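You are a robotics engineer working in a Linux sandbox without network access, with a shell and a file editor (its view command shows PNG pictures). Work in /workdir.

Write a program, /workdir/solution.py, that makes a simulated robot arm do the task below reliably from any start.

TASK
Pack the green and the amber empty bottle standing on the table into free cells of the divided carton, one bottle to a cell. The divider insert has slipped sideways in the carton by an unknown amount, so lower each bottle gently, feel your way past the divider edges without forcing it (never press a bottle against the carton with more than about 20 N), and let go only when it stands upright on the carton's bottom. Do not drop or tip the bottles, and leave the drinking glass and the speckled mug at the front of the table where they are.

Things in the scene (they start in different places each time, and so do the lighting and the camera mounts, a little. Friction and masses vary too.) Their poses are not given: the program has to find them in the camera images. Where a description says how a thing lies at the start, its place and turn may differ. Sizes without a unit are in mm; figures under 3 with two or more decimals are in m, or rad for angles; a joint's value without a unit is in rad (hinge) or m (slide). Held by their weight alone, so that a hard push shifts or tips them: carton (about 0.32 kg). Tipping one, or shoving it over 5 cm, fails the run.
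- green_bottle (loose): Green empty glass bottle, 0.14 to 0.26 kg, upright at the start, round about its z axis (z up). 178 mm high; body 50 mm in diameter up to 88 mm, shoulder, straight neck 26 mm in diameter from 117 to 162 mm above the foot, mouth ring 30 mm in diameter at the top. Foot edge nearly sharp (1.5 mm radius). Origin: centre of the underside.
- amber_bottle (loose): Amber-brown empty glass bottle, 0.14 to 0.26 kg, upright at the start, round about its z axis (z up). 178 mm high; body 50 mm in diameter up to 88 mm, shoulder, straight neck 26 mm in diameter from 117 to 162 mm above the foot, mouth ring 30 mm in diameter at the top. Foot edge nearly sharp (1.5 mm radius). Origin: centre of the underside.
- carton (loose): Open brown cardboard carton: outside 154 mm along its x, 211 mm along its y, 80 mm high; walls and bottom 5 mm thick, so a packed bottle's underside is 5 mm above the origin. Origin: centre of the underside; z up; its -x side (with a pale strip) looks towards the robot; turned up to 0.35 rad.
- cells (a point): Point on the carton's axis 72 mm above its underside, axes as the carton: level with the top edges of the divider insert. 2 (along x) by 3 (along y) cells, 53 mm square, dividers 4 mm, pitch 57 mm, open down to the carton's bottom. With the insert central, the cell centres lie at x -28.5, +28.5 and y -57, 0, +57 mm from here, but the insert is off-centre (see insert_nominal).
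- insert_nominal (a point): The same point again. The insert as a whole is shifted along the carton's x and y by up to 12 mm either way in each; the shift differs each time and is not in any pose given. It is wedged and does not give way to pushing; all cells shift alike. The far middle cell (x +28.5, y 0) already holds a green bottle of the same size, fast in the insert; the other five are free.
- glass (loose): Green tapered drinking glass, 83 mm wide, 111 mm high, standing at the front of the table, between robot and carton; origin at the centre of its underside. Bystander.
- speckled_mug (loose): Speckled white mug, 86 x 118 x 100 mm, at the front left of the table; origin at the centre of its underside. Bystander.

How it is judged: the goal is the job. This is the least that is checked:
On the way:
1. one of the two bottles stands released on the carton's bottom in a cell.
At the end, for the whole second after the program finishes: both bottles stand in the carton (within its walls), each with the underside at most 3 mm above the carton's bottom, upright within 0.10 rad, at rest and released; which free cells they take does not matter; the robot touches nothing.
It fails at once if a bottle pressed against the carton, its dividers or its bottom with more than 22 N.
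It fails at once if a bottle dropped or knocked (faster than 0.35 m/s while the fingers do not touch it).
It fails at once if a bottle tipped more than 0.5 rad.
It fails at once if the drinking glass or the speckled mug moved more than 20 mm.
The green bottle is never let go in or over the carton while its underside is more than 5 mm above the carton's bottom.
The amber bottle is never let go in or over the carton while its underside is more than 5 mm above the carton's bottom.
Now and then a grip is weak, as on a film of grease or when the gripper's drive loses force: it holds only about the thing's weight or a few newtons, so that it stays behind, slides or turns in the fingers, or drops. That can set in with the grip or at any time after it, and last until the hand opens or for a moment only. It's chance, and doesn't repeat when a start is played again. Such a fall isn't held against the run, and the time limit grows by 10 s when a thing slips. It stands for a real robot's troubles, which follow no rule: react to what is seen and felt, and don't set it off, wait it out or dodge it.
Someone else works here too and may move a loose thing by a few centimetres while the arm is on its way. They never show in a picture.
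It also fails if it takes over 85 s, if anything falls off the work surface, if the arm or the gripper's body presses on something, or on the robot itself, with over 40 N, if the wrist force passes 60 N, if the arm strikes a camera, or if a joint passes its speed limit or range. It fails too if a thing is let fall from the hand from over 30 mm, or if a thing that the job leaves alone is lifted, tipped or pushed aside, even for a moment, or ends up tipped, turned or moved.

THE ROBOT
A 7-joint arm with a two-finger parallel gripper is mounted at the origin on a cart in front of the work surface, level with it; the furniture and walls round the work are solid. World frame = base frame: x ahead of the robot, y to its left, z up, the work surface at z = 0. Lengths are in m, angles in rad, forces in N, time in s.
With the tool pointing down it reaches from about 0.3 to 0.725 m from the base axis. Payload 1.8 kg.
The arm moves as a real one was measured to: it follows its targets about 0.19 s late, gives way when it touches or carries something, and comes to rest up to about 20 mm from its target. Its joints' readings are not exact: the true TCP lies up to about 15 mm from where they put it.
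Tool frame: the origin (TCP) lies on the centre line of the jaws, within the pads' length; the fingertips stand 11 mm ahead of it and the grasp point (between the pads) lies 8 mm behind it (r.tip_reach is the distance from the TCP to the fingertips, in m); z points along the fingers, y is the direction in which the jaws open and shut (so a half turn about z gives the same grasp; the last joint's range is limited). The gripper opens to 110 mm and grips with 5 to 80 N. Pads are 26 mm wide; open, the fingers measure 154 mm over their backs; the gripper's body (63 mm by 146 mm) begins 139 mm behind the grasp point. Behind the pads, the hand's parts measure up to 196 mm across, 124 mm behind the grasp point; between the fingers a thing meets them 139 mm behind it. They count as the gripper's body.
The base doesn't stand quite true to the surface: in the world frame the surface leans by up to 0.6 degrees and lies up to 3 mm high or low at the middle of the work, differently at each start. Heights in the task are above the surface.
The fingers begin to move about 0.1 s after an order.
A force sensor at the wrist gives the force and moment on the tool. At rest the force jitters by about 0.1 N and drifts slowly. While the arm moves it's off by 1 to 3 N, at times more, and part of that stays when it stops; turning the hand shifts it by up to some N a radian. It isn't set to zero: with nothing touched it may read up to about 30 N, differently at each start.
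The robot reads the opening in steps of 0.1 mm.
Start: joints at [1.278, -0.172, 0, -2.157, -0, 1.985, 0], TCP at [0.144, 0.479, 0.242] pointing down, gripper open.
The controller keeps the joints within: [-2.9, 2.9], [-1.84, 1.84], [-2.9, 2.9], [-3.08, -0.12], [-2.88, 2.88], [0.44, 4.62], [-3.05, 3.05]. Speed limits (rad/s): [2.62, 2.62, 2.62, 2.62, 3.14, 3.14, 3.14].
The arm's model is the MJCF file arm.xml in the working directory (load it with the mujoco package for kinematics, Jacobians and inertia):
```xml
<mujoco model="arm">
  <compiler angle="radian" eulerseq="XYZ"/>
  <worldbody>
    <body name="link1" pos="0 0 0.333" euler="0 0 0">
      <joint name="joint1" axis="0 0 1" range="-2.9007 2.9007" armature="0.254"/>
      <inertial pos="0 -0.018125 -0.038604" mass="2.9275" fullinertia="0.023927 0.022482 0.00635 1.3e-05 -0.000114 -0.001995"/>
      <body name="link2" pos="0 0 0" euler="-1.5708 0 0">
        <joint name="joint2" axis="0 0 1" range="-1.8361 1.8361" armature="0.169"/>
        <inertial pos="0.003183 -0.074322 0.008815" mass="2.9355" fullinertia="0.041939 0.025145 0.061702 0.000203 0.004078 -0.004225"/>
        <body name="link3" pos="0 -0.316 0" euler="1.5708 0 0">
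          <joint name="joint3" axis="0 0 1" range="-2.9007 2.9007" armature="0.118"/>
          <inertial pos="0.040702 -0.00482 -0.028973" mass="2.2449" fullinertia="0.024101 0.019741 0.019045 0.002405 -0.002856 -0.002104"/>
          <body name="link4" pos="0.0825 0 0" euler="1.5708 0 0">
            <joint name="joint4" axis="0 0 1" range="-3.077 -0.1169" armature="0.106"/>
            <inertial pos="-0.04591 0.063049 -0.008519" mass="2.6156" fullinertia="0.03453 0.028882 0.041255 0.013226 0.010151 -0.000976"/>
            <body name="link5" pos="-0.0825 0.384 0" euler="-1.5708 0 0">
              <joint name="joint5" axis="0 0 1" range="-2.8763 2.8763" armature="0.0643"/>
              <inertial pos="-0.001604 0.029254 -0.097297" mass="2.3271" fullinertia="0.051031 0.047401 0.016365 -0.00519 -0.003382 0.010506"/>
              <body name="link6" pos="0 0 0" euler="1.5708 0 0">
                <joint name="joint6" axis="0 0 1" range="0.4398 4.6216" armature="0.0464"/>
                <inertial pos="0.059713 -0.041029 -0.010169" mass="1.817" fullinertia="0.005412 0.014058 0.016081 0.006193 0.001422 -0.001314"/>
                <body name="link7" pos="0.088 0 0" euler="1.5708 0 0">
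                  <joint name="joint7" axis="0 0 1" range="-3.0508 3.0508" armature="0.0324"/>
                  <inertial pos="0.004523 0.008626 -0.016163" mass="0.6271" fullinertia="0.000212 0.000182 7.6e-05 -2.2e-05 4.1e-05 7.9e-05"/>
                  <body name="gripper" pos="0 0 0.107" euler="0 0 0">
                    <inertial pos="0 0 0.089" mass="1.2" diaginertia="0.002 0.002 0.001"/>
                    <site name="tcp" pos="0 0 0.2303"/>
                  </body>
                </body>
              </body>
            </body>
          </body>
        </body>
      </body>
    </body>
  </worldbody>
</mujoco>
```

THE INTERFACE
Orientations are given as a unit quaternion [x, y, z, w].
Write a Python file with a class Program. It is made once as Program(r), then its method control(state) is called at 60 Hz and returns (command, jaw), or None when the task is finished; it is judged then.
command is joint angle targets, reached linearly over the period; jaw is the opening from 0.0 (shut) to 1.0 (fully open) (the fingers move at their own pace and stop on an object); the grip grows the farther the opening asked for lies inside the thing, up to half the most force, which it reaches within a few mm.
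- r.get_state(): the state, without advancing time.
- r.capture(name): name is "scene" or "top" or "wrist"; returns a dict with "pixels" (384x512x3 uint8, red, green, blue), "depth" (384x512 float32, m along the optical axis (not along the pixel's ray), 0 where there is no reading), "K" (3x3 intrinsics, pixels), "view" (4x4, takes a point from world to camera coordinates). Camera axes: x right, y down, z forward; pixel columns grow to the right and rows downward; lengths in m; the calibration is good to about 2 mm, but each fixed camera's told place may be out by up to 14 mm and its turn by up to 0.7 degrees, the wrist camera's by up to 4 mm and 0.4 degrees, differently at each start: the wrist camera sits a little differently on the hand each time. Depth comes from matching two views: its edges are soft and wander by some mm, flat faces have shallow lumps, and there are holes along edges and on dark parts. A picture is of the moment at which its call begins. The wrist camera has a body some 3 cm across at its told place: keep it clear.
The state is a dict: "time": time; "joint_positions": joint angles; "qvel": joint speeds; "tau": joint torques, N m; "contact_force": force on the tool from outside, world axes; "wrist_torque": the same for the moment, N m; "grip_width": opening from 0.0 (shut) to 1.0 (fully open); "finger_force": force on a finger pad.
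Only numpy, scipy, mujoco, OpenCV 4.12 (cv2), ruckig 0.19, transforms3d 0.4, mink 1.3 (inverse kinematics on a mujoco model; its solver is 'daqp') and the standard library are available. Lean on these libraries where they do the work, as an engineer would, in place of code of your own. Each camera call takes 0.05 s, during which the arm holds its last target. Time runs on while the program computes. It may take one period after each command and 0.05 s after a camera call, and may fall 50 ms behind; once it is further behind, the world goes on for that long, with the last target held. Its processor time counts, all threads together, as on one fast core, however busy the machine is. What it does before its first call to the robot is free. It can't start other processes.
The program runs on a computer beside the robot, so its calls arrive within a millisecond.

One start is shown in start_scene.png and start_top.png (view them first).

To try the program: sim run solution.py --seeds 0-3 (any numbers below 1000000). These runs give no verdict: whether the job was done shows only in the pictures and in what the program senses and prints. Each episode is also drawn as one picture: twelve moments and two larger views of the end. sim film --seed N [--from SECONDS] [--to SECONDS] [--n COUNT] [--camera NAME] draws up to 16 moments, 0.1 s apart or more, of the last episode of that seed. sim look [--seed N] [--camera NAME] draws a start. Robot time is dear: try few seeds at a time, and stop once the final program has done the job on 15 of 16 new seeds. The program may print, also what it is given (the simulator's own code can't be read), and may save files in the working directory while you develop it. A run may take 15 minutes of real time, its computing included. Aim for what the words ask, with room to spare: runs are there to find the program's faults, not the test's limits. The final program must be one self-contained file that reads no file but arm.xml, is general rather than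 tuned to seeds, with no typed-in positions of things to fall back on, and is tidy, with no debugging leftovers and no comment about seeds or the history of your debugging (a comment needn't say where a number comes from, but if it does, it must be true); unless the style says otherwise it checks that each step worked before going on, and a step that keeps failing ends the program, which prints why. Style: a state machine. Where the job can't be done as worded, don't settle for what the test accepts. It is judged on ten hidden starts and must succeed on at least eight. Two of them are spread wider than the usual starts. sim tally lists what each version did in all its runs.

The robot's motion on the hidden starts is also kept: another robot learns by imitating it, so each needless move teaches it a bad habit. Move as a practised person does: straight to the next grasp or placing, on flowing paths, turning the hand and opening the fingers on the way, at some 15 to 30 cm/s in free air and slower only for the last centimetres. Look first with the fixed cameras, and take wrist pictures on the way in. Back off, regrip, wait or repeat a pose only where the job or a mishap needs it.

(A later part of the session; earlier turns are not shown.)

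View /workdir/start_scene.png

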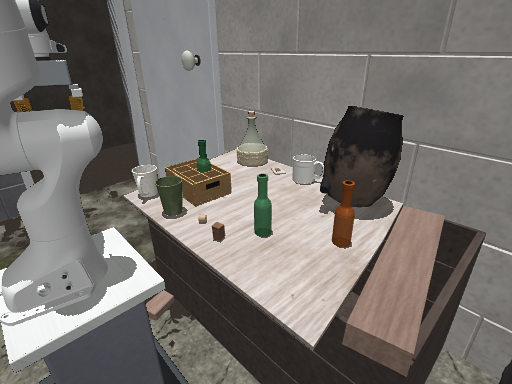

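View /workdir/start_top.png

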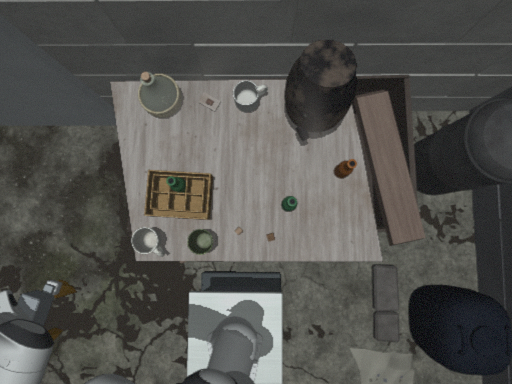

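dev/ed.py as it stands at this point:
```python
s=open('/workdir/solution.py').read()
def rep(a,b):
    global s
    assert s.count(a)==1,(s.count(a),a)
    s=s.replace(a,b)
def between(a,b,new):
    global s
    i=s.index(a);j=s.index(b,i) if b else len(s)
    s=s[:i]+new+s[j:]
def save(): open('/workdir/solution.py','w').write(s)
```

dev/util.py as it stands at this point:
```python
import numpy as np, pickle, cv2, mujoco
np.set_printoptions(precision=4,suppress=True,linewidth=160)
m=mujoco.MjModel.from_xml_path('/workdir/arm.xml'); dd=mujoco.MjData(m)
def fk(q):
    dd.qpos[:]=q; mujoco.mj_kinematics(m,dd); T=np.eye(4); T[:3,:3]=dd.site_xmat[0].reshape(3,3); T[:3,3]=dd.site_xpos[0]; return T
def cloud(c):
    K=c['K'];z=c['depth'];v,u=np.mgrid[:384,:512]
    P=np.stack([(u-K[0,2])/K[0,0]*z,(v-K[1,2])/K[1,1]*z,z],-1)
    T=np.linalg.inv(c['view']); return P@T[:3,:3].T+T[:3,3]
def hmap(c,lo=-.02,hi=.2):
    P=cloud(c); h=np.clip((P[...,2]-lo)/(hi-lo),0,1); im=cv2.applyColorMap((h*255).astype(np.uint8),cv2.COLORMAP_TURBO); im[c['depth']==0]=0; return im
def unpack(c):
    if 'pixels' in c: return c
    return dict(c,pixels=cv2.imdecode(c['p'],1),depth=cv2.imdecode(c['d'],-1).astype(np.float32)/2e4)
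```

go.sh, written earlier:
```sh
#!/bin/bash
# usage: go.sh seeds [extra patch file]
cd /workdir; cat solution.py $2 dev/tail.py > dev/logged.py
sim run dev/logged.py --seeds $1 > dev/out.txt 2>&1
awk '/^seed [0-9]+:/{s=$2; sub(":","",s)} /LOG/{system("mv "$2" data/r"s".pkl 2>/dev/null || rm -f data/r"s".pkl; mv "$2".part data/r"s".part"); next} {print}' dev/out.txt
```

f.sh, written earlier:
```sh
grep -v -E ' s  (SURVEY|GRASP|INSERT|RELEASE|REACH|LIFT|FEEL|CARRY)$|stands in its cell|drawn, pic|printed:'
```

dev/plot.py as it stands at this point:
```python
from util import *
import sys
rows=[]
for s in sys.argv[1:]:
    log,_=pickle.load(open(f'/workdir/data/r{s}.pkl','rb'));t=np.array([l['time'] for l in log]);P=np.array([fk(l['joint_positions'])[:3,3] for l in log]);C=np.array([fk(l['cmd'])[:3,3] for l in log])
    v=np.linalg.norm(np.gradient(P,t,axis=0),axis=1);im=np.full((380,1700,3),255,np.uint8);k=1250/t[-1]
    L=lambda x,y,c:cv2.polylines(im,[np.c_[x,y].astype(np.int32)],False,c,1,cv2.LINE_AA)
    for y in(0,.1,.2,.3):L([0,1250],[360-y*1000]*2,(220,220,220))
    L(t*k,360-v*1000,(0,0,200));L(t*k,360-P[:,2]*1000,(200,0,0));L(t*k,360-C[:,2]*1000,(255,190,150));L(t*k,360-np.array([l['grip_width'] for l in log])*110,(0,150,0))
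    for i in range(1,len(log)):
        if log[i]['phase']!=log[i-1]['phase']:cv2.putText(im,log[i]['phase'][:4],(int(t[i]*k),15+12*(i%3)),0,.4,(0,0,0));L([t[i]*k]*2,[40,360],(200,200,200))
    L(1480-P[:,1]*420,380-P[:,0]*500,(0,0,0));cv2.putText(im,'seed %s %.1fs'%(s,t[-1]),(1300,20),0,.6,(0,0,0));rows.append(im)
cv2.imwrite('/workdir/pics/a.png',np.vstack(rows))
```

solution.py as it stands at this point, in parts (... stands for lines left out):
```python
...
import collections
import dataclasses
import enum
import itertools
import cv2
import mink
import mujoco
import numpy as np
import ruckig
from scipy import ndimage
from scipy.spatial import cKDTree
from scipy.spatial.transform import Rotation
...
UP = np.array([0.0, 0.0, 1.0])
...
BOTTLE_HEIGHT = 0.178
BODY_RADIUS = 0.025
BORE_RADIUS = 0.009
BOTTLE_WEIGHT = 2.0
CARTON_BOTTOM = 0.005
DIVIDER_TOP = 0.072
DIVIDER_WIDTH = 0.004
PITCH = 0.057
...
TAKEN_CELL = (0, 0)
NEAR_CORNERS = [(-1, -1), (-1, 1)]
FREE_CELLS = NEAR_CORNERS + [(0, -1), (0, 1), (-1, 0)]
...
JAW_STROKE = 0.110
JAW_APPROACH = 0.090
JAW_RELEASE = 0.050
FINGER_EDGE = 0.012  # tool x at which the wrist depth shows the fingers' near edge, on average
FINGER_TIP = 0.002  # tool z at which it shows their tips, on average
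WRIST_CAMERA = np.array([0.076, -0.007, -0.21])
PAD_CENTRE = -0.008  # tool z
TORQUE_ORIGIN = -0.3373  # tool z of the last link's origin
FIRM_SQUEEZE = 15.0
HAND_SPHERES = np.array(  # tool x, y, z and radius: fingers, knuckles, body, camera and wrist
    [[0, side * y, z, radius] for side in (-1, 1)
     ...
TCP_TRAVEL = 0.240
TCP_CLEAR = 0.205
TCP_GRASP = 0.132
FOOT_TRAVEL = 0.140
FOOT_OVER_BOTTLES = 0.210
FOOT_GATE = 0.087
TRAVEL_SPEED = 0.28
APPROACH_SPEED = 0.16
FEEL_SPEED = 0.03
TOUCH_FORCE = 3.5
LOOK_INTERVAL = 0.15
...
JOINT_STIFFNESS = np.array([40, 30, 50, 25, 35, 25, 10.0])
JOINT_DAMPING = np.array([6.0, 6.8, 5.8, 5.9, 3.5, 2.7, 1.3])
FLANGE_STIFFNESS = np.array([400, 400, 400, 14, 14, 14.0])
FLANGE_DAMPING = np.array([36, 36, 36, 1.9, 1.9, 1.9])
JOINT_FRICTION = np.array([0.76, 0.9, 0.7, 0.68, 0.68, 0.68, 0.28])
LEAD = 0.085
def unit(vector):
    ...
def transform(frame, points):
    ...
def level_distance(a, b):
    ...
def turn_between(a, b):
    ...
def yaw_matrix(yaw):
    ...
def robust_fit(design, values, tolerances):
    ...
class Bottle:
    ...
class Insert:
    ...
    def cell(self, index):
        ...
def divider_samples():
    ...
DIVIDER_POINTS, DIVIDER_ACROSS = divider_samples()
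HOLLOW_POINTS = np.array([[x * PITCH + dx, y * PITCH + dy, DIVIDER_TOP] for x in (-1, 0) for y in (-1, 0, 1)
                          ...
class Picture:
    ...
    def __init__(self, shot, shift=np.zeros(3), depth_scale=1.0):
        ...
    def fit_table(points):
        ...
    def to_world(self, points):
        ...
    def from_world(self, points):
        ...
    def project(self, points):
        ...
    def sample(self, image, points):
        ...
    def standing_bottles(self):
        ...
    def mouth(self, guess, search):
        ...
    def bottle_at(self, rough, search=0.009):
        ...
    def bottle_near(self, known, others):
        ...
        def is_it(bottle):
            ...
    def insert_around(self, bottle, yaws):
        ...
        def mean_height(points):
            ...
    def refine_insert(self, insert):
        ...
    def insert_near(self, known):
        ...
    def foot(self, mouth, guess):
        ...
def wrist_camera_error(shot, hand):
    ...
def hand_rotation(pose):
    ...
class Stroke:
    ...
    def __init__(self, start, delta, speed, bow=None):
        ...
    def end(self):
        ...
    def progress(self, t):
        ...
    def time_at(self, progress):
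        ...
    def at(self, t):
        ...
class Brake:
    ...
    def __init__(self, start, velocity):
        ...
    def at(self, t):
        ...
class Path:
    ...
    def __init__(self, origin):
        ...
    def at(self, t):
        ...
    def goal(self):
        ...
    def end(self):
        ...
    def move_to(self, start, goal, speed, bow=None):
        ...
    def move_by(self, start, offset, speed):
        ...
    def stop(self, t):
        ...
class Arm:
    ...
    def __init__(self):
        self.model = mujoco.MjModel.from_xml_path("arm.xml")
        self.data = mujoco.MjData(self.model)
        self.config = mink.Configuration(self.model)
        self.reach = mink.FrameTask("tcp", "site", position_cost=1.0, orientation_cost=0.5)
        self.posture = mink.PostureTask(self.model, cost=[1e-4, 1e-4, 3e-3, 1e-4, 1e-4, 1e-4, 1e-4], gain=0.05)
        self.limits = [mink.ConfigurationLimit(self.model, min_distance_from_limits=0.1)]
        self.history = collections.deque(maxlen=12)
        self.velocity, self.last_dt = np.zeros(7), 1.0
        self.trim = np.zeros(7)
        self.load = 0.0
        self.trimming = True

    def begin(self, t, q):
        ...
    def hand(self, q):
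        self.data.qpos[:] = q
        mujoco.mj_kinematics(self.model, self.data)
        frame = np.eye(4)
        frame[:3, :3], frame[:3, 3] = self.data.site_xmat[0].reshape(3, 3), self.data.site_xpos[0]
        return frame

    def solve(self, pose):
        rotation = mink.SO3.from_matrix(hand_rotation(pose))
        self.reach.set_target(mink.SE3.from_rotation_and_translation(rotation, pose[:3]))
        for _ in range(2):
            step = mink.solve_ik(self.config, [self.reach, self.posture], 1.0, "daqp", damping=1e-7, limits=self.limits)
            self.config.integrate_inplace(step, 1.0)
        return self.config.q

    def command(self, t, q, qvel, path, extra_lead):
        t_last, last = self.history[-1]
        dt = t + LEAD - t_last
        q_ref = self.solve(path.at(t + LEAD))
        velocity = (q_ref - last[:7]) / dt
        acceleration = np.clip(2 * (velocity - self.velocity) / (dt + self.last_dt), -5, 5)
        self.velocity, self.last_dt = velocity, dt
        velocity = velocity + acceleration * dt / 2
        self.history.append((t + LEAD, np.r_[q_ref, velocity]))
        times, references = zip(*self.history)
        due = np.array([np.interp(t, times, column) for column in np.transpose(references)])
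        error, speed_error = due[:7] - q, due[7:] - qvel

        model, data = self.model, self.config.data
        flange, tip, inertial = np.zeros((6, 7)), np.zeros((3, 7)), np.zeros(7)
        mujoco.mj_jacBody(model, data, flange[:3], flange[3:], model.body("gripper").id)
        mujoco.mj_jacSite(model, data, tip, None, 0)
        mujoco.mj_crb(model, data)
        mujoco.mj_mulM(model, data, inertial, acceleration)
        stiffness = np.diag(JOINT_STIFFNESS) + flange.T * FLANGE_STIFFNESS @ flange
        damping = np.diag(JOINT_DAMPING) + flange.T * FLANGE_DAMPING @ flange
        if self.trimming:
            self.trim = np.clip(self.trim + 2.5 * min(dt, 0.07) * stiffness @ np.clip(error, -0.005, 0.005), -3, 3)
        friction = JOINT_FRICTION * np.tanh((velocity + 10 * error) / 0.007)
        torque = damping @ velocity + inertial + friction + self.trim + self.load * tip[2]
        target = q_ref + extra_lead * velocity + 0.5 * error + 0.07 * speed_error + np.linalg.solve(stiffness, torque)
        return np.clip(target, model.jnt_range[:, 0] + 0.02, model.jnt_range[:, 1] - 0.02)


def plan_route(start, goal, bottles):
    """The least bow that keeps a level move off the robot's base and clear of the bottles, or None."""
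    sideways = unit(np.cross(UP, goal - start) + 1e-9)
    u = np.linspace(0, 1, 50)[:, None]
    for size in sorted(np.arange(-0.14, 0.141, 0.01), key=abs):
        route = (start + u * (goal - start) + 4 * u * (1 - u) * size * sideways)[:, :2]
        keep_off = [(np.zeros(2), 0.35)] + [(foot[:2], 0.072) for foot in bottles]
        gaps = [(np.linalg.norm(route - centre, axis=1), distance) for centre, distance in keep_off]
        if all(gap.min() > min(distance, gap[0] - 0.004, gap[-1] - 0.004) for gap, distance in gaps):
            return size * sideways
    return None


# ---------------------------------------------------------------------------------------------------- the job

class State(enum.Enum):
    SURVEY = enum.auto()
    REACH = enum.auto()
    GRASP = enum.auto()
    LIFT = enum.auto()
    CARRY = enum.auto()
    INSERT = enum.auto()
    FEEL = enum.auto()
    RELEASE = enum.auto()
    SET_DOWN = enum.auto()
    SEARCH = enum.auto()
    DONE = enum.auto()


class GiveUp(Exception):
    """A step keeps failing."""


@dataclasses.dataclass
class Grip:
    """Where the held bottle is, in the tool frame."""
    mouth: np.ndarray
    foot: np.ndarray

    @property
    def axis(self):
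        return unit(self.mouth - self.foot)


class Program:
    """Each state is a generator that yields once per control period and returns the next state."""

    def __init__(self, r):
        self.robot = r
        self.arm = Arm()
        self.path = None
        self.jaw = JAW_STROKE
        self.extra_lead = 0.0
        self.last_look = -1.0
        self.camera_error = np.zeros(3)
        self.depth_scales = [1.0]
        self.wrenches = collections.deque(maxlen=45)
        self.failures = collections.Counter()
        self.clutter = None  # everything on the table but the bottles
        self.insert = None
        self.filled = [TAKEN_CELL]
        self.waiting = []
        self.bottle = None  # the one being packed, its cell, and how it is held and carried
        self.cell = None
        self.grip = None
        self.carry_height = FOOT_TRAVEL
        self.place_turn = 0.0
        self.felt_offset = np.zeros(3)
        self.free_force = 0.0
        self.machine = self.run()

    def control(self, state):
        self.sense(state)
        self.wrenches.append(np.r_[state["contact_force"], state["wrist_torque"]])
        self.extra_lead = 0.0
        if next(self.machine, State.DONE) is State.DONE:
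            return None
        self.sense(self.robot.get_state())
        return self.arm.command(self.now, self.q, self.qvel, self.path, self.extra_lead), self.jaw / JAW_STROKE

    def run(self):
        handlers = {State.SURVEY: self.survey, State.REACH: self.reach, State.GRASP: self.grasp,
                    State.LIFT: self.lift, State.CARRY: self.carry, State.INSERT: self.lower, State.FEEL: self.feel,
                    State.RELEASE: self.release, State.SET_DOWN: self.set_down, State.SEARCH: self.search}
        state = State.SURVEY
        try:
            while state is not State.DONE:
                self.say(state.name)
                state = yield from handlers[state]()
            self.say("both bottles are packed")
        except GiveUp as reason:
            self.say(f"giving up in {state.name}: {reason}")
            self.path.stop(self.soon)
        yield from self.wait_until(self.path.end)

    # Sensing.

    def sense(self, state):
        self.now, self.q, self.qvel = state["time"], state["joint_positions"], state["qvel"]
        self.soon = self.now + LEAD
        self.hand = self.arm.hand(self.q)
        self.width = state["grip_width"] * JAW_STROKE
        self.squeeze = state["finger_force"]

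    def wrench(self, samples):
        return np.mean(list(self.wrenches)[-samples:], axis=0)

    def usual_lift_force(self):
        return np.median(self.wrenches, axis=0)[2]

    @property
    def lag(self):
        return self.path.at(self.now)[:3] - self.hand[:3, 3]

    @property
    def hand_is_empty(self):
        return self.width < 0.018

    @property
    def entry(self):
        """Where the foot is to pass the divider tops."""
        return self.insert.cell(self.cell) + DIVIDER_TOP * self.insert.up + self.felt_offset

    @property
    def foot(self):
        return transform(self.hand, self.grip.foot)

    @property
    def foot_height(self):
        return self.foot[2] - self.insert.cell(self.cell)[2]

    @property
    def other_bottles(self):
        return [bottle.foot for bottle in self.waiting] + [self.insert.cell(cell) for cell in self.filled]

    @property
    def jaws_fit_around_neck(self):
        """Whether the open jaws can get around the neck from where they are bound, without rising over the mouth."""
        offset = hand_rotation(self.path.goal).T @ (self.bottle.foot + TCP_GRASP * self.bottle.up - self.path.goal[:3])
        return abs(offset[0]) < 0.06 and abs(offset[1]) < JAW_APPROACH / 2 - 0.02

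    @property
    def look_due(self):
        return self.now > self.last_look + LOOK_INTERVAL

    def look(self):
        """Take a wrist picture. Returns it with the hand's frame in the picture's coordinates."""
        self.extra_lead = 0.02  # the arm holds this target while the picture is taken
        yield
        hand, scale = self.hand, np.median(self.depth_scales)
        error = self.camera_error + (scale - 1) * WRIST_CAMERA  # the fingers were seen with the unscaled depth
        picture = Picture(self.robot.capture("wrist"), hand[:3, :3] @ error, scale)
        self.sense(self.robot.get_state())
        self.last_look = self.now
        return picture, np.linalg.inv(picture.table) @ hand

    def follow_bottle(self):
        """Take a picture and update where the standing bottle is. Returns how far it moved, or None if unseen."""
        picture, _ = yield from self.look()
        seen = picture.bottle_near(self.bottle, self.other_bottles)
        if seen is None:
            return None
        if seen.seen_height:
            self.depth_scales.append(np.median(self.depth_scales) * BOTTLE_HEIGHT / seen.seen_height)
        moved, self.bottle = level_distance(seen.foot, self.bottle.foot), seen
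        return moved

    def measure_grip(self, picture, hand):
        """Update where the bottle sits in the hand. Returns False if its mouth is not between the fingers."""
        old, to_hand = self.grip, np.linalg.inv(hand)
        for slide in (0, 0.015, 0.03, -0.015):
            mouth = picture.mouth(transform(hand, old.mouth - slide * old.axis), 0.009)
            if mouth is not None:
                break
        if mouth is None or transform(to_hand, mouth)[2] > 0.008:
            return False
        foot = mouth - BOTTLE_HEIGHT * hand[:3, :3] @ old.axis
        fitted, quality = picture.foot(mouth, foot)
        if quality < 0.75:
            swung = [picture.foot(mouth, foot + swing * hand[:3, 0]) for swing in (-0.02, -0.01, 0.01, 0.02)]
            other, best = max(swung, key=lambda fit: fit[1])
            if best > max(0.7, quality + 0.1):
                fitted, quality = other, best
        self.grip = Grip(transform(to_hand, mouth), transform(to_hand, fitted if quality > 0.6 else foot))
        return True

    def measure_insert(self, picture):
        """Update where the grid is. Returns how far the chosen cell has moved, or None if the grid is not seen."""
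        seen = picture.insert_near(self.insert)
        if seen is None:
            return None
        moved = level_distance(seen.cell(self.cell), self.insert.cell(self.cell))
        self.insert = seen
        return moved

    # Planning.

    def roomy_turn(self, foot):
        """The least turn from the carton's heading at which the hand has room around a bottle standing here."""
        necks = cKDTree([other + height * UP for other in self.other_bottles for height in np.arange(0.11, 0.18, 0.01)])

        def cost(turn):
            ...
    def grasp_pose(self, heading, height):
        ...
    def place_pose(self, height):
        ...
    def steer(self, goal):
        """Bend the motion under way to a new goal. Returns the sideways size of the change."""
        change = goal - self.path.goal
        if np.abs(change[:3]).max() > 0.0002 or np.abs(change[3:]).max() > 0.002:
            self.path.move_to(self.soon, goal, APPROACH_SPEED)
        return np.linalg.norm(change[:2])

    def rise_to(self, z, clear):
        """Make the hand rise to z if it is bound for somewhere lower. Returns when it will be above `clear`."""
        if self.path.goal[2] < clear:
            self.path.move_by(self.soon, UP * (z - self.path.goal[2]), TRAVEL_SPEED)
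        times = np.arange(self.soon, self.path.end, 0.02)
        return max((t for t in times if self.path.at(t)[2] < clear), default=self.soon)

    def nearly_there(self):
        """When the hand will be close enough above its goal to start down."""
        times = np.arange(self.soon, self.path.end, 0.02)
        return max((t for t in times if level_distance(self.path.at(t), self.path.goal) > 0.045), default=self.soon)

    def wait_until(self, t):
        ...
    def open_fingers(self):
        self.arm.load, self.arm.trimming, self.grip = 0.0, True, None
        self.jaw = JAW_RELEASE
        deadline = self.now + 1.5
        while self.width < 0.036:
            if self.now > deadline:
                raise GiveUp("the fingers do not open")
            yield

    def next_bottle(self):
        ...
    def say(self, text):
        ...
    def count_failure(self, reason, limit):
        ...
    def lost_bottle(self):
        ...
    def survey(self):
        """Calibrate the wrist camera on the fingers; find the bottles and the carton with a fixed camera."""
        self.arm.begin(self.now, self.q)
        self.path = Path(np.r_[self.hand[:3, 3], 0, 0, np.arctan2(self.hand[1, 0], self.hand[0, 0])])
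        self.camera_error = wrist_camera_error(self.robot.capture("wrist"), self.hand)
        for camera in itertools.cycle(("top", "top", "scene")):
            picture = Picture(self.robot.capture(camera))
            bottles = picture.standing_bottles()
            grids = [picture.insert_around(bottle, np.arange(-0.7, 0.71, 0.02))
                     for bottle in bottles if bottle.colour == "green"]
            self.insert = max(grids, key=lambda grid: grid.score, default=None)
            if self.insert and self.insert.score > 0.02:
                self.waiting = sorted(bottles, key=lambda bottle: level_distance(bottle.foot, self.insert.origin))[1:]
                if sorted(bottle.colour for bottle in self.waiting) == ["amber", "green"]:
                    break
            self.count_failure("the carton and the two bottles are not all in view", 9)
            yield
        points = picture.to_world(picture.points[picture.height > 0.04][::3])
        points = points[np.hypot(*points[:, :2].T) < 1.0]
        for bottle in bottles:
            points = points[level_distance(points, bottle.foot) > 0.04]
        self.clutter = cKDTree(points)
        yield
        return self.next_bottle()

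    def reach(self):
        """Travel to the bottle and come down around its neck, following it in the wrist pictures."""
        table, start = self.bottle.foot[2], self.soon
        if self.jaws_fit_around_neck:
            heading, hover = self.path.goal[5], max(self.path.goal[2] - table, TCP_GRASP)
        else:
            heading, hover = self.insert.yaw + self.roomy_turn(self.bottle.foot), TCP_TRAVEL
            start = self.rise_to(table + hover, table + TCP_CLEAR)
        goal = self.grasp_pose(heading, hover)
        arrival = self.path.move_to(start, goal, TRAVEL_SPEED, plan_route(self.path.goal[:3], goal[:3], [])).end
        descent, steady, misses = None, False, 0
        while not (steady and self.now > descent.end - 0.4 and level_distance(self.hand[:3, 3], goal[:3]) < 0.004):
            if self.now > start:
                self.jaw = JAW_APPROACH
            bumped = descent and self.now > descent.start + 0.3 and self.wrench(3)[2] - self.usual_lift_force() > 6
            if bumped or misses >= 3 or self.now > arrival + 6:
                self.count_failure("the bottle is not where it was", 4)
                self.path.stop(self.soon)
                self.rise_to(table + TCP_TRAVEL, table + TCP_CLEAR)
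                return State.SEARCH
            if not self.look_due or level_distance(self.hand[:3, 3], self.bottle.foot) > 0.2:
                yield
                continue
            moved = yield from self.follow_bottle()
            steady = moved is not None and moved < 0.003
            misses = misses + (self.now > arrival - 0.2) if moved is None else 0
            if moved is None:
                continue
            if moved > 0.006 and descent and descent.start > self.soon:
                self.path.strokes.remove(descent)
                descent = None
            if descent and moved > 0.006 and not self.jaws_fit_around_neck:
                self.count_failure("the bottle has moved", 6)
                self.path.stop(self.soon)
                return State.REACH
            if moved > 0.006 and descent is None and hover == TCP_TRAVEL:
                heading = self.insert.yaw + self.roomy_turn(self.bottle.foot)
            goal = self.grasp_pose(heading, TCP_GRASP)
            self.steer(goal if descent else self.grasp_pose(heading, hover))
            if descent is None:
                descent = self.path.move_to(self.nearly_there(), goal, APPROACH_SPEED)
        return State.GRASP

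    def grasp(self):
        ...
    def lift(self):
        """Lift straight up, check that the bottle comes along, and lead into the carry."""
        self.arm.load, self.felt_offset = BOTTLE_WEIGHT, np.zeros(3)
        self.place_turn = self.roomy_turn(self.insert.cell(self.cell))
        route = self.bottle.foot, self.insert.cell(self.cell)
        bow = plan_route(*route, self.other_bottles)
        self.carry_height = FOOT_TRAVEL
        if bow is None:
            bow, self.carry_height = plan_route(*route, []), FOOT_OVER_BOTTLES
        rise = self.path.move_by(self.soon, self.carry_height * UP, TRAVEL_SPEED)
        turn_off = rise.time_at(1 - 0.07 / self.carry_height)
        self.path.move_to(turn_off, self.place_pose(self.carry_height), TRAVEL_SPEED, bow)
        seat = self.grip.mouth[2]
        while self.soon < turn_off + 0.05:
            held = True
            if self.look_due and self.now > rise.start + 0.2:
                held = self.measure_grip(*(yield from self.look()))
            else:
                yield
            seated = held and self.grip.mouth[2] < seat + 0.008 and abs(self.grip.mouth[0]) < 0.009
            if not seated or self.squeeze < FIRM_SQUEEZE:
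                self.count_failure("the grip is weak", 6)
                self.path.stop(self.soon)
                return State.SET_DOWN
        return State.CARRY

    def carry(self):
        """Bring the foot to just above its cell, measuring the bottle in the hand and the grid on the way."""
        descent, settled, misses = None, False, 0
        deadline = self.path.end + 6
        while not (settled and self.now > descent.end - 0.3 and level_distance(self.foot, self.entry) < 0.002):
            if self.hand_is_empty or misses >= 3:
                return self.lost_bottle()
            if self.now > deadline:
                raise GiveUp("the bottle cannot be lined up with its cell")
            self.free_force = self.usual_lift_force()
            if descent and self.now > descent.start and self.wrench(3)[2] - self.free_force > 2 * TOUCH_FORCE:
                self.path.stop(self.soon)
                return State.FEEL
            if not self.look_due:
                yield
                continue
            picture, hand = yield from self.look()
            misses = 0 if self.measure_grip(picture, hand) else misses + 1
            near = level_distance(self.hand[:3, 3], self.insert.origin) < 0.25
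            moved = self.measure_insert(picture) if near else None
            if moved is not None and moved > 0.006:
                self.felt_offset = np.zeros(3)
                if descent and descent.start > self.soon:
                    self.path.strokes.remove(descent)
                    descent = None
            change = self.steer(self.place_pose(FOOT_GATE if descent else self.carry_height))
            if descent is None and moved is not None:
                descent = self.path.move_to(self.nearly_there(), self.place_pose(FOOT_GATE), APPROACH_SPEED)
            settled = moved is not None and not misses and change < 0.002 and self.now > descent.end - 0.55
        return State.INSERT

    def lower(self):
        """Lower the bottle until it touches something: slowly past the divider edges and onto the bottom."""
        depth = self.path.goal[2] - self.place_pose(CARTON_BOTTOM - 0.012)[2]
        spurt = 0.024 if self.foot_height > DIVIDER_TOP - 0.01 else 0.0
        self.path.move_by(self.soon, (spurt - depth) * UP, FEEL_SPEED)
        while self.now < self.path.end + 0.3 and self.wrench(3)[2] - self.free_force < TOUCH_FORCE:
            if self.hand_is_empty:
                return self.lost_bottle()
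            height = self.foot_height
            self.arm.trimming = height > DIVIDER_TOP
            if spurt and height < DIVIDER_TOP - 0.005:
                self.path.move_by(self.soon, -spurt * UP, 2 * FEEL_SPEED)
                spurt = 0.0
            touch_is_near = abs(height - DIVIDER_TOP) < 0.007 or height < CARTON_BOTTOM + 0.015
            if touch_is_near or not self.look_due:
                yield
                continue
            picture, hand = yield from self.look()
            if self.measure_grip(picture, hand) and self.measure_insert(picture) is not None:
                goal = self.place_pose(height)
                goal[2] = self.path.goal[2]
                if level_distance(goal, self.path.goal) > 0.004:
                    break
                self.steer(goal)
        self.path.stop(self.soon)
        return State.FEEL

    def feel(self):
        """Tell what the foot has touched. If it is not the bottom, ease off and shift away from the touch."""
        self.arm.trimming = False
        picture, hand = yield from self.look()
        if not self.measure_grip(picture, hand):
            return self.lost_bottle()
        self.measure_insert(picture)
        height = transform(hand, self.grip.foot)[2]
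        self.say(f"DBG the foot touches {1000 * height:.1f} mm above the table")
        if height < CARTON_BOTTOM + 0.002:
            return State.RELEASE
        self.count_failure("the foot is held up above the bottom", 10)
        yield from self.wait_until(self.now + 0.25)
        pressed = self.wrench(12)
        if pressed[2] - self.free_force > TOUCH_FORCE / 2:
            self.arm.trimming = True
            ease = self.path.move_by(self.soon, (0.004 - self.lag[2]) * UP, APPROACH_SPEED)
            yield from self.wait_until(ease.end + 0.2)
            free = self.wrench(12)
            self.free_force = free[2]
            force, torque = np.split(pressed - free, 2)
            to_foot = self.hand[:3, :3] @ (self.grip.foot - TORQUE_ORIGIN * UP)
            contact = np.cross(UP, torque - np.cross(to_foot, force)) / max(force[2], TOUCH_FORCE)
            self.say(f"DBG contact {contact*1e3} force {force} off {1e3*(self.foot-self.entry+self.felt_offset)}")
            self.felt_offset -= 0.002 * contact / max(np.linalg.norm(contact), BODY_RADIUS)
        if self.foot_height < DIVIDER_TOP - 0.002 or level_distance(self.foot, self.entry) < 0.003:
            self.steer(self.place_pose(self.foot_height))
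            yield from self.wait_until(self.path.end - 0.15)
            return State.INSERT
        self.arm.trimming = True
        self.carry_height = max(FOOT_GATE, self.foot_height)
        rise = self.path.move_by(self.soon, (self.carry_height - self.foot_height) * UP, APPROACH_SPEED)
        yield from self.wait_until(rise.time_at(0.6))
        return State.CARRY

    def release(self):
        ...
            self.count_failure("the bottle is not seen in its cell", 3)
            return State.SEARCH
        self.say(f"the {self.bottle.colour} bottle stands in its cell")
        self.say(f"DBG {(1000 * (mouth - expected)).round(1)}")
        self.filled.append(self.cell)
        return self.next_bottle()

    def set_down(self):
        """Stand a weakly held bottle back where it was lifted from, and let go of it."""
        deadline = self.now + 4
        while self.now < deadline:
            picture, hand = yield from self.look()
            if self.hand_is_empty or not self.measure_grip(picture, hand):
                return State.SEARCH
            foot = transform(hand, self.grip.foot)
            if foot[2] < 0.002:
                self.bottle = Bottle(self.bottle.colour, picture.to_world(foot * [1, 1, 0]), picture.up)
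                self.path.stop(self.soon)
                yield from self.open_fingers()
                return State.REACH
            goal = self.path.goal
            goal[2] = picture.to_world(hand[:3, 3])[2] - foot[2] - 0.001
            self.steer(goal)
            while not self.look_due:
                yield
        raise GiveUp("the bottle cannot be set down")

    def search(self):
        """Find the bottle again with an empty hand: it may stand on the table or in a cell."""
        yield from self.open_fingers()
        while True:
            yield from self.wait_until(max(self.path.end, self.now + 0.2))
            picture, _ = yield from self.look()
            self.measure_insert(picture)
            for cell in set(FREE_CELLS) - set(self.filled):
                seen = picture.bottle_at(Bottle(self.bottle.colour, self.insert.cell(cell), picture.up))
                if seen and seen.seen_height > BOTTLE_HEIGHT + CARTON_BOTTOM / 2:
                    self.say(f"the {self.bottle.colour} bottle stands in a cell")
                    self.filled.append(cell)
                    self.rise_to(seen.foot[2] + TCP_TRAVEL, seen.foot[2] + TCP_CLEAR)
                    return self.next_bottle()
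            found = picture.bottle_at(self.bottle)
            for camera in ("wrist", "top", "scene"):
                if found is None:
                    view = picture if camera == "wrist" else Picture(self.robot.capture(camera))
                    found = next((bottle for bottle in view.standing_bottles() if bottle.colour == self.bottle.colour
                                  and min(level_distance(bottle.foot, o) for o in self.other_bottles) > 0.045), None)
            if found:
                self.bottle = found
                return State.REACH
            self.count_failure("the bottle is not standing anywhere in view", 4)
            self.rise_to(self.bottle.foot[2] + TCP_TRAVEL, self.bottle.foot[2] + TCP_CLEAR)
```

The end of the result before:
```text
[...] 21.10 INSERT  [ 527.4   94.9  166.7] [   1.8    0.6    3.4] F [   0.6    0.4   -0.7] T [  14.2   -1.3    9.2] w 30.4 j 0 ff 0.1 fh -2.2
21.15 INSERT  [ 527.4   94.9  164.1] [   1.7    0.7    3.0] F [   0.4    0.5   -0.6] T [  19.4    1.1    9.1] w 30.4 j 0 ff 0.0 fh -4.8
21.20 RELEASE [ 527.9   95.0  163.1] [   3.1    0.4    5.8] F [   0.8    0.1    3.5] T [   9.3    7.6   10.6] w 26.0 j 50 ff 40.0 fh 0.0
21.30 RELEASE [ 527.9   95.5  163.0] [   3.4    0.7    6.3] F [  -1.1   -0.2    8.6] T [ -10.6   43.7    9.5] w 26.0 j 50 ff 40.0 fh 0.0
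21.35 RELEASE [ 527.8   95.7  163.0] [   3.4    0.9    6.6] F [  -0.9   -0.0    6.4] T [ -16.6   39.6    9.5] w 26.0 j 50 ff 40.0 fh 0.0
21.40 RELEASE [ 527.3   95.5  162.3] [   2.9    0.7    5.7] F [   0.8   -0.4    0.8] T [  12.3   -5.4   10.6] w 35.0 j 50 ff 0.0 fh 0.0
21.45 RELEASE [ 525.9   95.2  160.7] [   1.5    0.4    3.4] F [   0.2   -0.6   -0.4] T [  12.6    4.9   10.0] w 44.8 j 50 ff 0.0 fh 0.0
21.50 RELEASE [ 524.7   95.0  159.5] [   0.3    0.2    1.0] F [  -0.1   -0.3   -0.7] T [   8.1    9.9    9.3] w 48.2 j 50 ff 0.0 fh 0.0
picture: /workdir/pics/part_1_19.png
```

```bash
cd /workdir/dev; cat > edit7.py <<'E'
from ed import *
# arm: speed limit in the inverse kinematics
rep('''        self.limits = [mink.ConfigurationLimit(self.model, min_distance_from_limits=0.1)]''','''        self.limits = [mink.ConfigurationLimit(self.model, min_distance_from_limits=0.1),
                       mink.VelocityLimit(self.model, {f"joint{n}": 1.5 for n in range(1, 8)})]''')
rep('def solve(self, pose):','def solve(self, pose, dt):')
rep('''            step = mink.solve_ik(self.config, [self.reach, self.posture], 1.0, "daqp", damping=1e-7, limits=self.limits)
            self.config.integrate_inplace(step, 1.0)''','''            speeds = mink.solve_ik(self.config, [self.reach, self.posture], dt / 2, "daqp", 1e-7, limits=self.limits)
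            self.config.integrate_inplace(speeds, dt / 2)''')
rep('self.solve(path.at(t + LEAD))','self.solve(path.at(t + LEAD), dt)')
between('def plan_route','# ------','''def plan_route(start, goal, obstacles=()):
    """The least bow that keeps a level move within easy reach and clear of the obstacles, or None.

    An obstacle is a set of points and the distance to keep from them. A route may begin or end nearer than that.
    """
    sideways = unit(np.cross(UP, goal - start) + 1e-9)
    trees = [(cKDTree(np.reshape(points, (-1, 3))[:, :2]), distance)
             for points, distance in [(np.zeros(3), 0.35), *obstacles] if len(points)]
    u = np.linspace(0, 1, 40)[:, None]
    for size in sorted(np.arange(-0.14, 0.141, 0.01), key=abs):
        route = (start + u * (goal - start) + 4 * u * (1 - u) * size * sideways)[:, :2]
        rooms = [0.7 - np.linalg.norm(route, axis=1)] + [tree.query(route)[0] - distance for tree, distance in trees]
        if all(room.min() > min(0, room[0] - 0.004, room[-1] - 0.004) for room in rooms):
            return size * sideways
    return None


''')
rep('plan_route(self.path.goal[:3], goal[:3], [])','plan_route(self.path.goal[:3], goal[:3])')
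rep('''        points = points[np.hypot(*points[:, :2].T) < 1.0]''','''        points = points[(points[:, 0] > 0.27) & (np.hypot(*points[:, :2].T) < 1.0)]''')
rep('''        if mouth is None or transform(to_hand, mouth)[2] > 0.008:
            return False
''','''        else:
            return
''')
rep('''Update where the bottle sits in the hand. Returns False if its mouth is not between the fingers.''','''Update where the bottle sits in the hand, if its mouth shows.''')
rep('''fitted if quality > 0.6 else foot))
        return True
''','''fitted if quality > 0.6 else foot))
''')
rep("        self.jaw = JAW_RELEASE\n","        self.jaw = max(self.jaw, JAW_RELEASE)\n")
rep('''            start = self.rise_to(table + hover, table + TCP_CLEAR)''','''            start = self.rise_clear()''')
rep('''                self.rise_to(table + TCP_TRAVEL, table + TCP_CLEAR)''','''                self.rise_clear()''')
between('    def rise_to(self','        times = np.arange(self.soon','''    def rise_clear(self):
        """Make the empty hand rise above the bottles' mouths. Returns when it will be clear of them."""
        table = max(self.bottle.foot[2], self.insert.origin[2])
        clear = table + TCP_CLEAR
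        if self.path.goal[2] < clear:
            self.path.move_by(self.soon, (table + TCP_TRAVEL - self.path.goal[2]) * UP, TRAVEL_SPEED)
''')
rep('''            if self.now > start:
                self.jaw''','''            if self.now > start and level_distance(self.hand[:3, 3], self.bottle.foot) > 0.006:
                self.jaw''')
between('        route = self.bottle.foot, self','        rise = self.path.move_by(self.soon, self.carry','''        self.insert.origin[2] = max(self.insert.origin[2], self.bottle.foot[2])  # err on the high side until seen
        ends = self.bottle.foot, self.insert.cell(self.cell)
        tall = self.clutter.data[self.clutter.data[:, 2] > self.bottle.foot[2] + FOOT_TRAVEL][::5], 0.1
        loose = [bottle.foot for bottle in self.waiting], 0.1
        packed = [self.insert.cell(cell) for cell in self.filled], 0.072
        bow, self.carry_height = plan_route(*ends, [tall, loose, packed]), FOOT_TRAVEL
        if bow is None:
            bow, self.carry_height = plan_route(*ends, [tall]), FOOT_OVER_BOTTLES
''')
between('            held = True','            if not seated','''            if self.look_due and self.now > rise.start + 0.2:
                self.measure_grip(*(yield from self.look()))
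            else:
                yield
            seated = self.grip.mouth[2] < seat + 0.008 and abs(self.grip.mouth[0]) < 0.009
''')
rep('descent, settled, misses = None, False, 0','descent, settled = None, False')
rep('if self.hand_is_empty or misses >= 3:','if self.hand_is_empty:')
rep('            misses = 0 if self.measure_grip(picture, hand) else misses + 1\n','            self.measure_grip(picture, hand)\n')
rep('moved is not None and not misses and change','moved is not None and change')
rep('''            if self.measure_grip(picture, hand) and self.measure_insert''','''            self.measure_grip(picture, hand)
            if self.measure_insert''')
rep('''        if not self.measure_grip(picture, hand):
            return self.lost_bottle()
''','''        if self.hand_is_empty:
            return self.lost_bottle()
        self.measure_grip(picture, hand)
''')
between('    def set_down(self):',None,'''    def set_down(self):
        """Stand a weakly held bottle back where it was lifted from, and let go of it."""
        free_force = self.usual_lift_force()
        for _ in range(4):
            while self.now < self.path.end + 0.05 and not self.hand_is_empty:
                yield
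                if self.qvel.any() and self.lag[2] < -0.004 and self.wrench(3)[2] - free_force > 2 * TOUCH_FORCE:
                    break
            self.path.stop(self.soon)
            picture, hand = yield from self.look()
            if self.hand_is_empty:
                return State.SEARCH
            self.measure_grip(picture, hand)
            foot = transform(hand, self.grip.foot)
            if foot[2] < 0.002:
                self.bottle = Bottle(self.bottle.colour, picture.to_world(foot * [1, 1, 0]), picture.up)
                yield from self.open_fingers()
                return State.REACH
            self.path.move_by(self.soon, -(foot[2] + self.lag[2] + 0.001) * UP, APPROACH_SPEED)
        raise GiveUp("the bottle cannot be set down")

    def search(self):
        """Find the bottle again with an empty hand: it may stand on the table, or have dropped into a cell."""
        yield from self.open_fingers()
        while True:
            yield from self.wait_until(max(self.path.end, self.now + 0.2))
            picture, _ = yield from self.look()
            self.measure_insert(picture)
            found = next(filter(None, self.sightings(picture)), None)
            if found:
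                break
            self.count_failure("the bottle does not stand anywhere in view; it may have fallen over", 4)
            self.rise_clear()
        cell = min(FREE_CELLS, key=lambda cell: level_distance(self.insert.cell(cell), found.foot))
        if level_distance(self.insert.cell(cell), found.foot) > PITCH * 0.7:
            self.bottle = found
            return State.REACH
        self.say(f"the {self.bottle.colour} bottle stands in a cell")
        self.filled.append(cell)
        self.rise_clear()
        return self.next_bottle()
''')
rep("if self.qvel.any() and self.lag","if self.lag")
rep('''    # Planning.''','''    def sightings(self, picture):
        """Attempts at finding a lost bottle, the surest first: each gives the bottle or None."""
        colour = self.bottle.colour
        for cell in FREE_CELLS:
            if cell not in self.filled:
                yield picture.bottle_at(Bottle(colour, self.insert.cell(cell), picture.up))
        yield picture.bottle_near(self.bottle, self.other_bottles)
        for camera in ("wrist", "top", "scene"):
            view = picture if camera == "wrist" else Picture(self.robot.capture(camera))
            for bottle in view.standing_bottles():
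                if bottle.colour == colour and level_distance(np.array(self.other_bottles), bottle.foot).min() > 0.045:
                    yield bottle

    # Planning.''')
save()
E
python3 edit7.py
cat > gaps.py <<'E'
from util import *
import sys
for s in sys.argv[1:]:
    log,_=pickle.load(open(f'/workdir/data/r{s}.pkl','rb'));t=np.array([l['time'] for l in log]);d=np.diff(t)
    F=np.array([l['contact_force'] for l in log])
    print(s,'%.2f'%t[0],['%.2f %s %.0f'%(t[i],log[i]['phase'],d[i]*1e3) for i in np.where((d>.07)|((d>.02)&(d<.06)))[0]])
E
cat > inj_carton.py <<'E'

_P0 = Program
class Program(_P0):
    """test: the carton is believed to be elsewhere, as if moved"""
    def carry(s):
        if not s.failures:
            a = np.random.default_rng().uniform(0, 6.28); s.insert.origin = s.insert.origin + .035 * np.array([np.cos(a), np.sin(a), 0]); s.insert.yaw += .15; print('SHIFT', a)
        return (yield from super().carry())
E
./go.sh 21-22 dev/inj_carton.py | ./f.sh
cat > inj_drop.py <<E

_P0 = Program
class Program(_P0):
    """test: report a weak squeeze during the lift, or loosen the jaw"""
    until = -1; done = (); t0 = 0; ph = ''
    def control(s, st):
        n = len(s.filled)
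        if s.phase != s.ph: s.ph, s.t0 = s.phase, st['time']
        if n < 3 and n not in s.done and s.phase == 'LIFT' and st['time'] > s.t0 + (.45, .25)[n - 1]:
            s.done += (n,); s.say('inject')
            if n == 1: st = dict(st, finger_force=8.)
            else: s.until = st['time'] + .5
        out = super().control(st)
        if out is None: return None
        return (out[0], .0305 / .11) if s.now < s.until and out[1] == 0 else out
E
./go.sh 23 dev/inj_drop.py | grep -v DBG; python3 gaps.py 21 22 23; python3 plot.py 21 22 23
```

View /workdir/pics/a.png

```text
seed 21: ran (22.87 s, 0.5 s of it while the program computed)
  peaks (forces smoothed over 0.04 s; joint_speed as a share of its limit): {'wrist_N': 4.46, 'joint_speed': 0.36}
    SHIFT 4.886298161127779
     10.00 s  DBG the foot touches 5.0 mm above the table
     10.60 s  DBG [1.5 0.4 0.1]
    SHIFT 2.2816728423399804
     19.88 s  DBG the foot touches 4.9 mm above the table
     20.48 s  DBG [1.5 1.4 0.3]
     20.48 s  both bottles are packed
seed 22: ran (21.23 s, 0.67 s of it while the program computed)
  peaks (forces smoothed over 0.04 s; joint_speed as a share of its limit): {'wrist_N': 4.28, 'joint_speed': 0.49}
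    SHIFT 4.402796371111146
      9.93 s  DBG the foot touches 4.9 mm above the table
     10.53 s  DBG [2.  0.4 0.1]
    SHIFT 0.7383130402827769
     18.04 s  DBG the foot touches 4.8 mm above the table
     18.64 s  DBG [1.8 0.5 0. ]
     18.64 s  both bottles are packed
2 run
seed 23: ran (25.44 s, 0.47 s of it while the program computed)
  peaks (forces smoothed over 0.04 s; joint_speed as a share of its limit): {'wrist_N': 4.67, 'joint_speed': 0.29}; upsets: ['green_bottle was moved 27 mm at 2.3 s']
  printed:
      0.00 s  SURVEY
      0.12 s  REACH
      3.55 s  GRASP
      4.18 s  LIFT
      4.65 s  inject
      4.67 s  the grip is weak
      4.67 s  SET_DOWN
      6.40 s  REACH
      6.47 s  GRASP
      7.13 s  LIFT
      7.77 s  CARRY
      9.28 s  INSERT
     11.43 s  FEEL
     11.50 s  RELEASE
     12.10 s  the green bottle stands in its cell
     12.10 s  REACH
     14.73 s  GRASP
     15.37 s  LIFT
     15.63 s  inject
     15.77 s  the grip is weak
     15.77 s  SET_DOWN
     16.32 s  REACH
     16.87 s  GRASP
     17.50 s  LIFT
     18.13 s  CARRY
     20.12 s  INSERT
     22.28 s  FEEL
     22.35 s  RELEASE
     22.95 s  the amber bottle stands in its cell
     22.95 s  both bottles are packed
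seed 23 drawn, picture: /workdir/pics/film_38_23.png
1 run
21 0.00 ['0.00 SURVEY 250']
22 0.00 ['0.00 SURVEY 208']
23 0.00 ['0.00 SURVEY 117']
```

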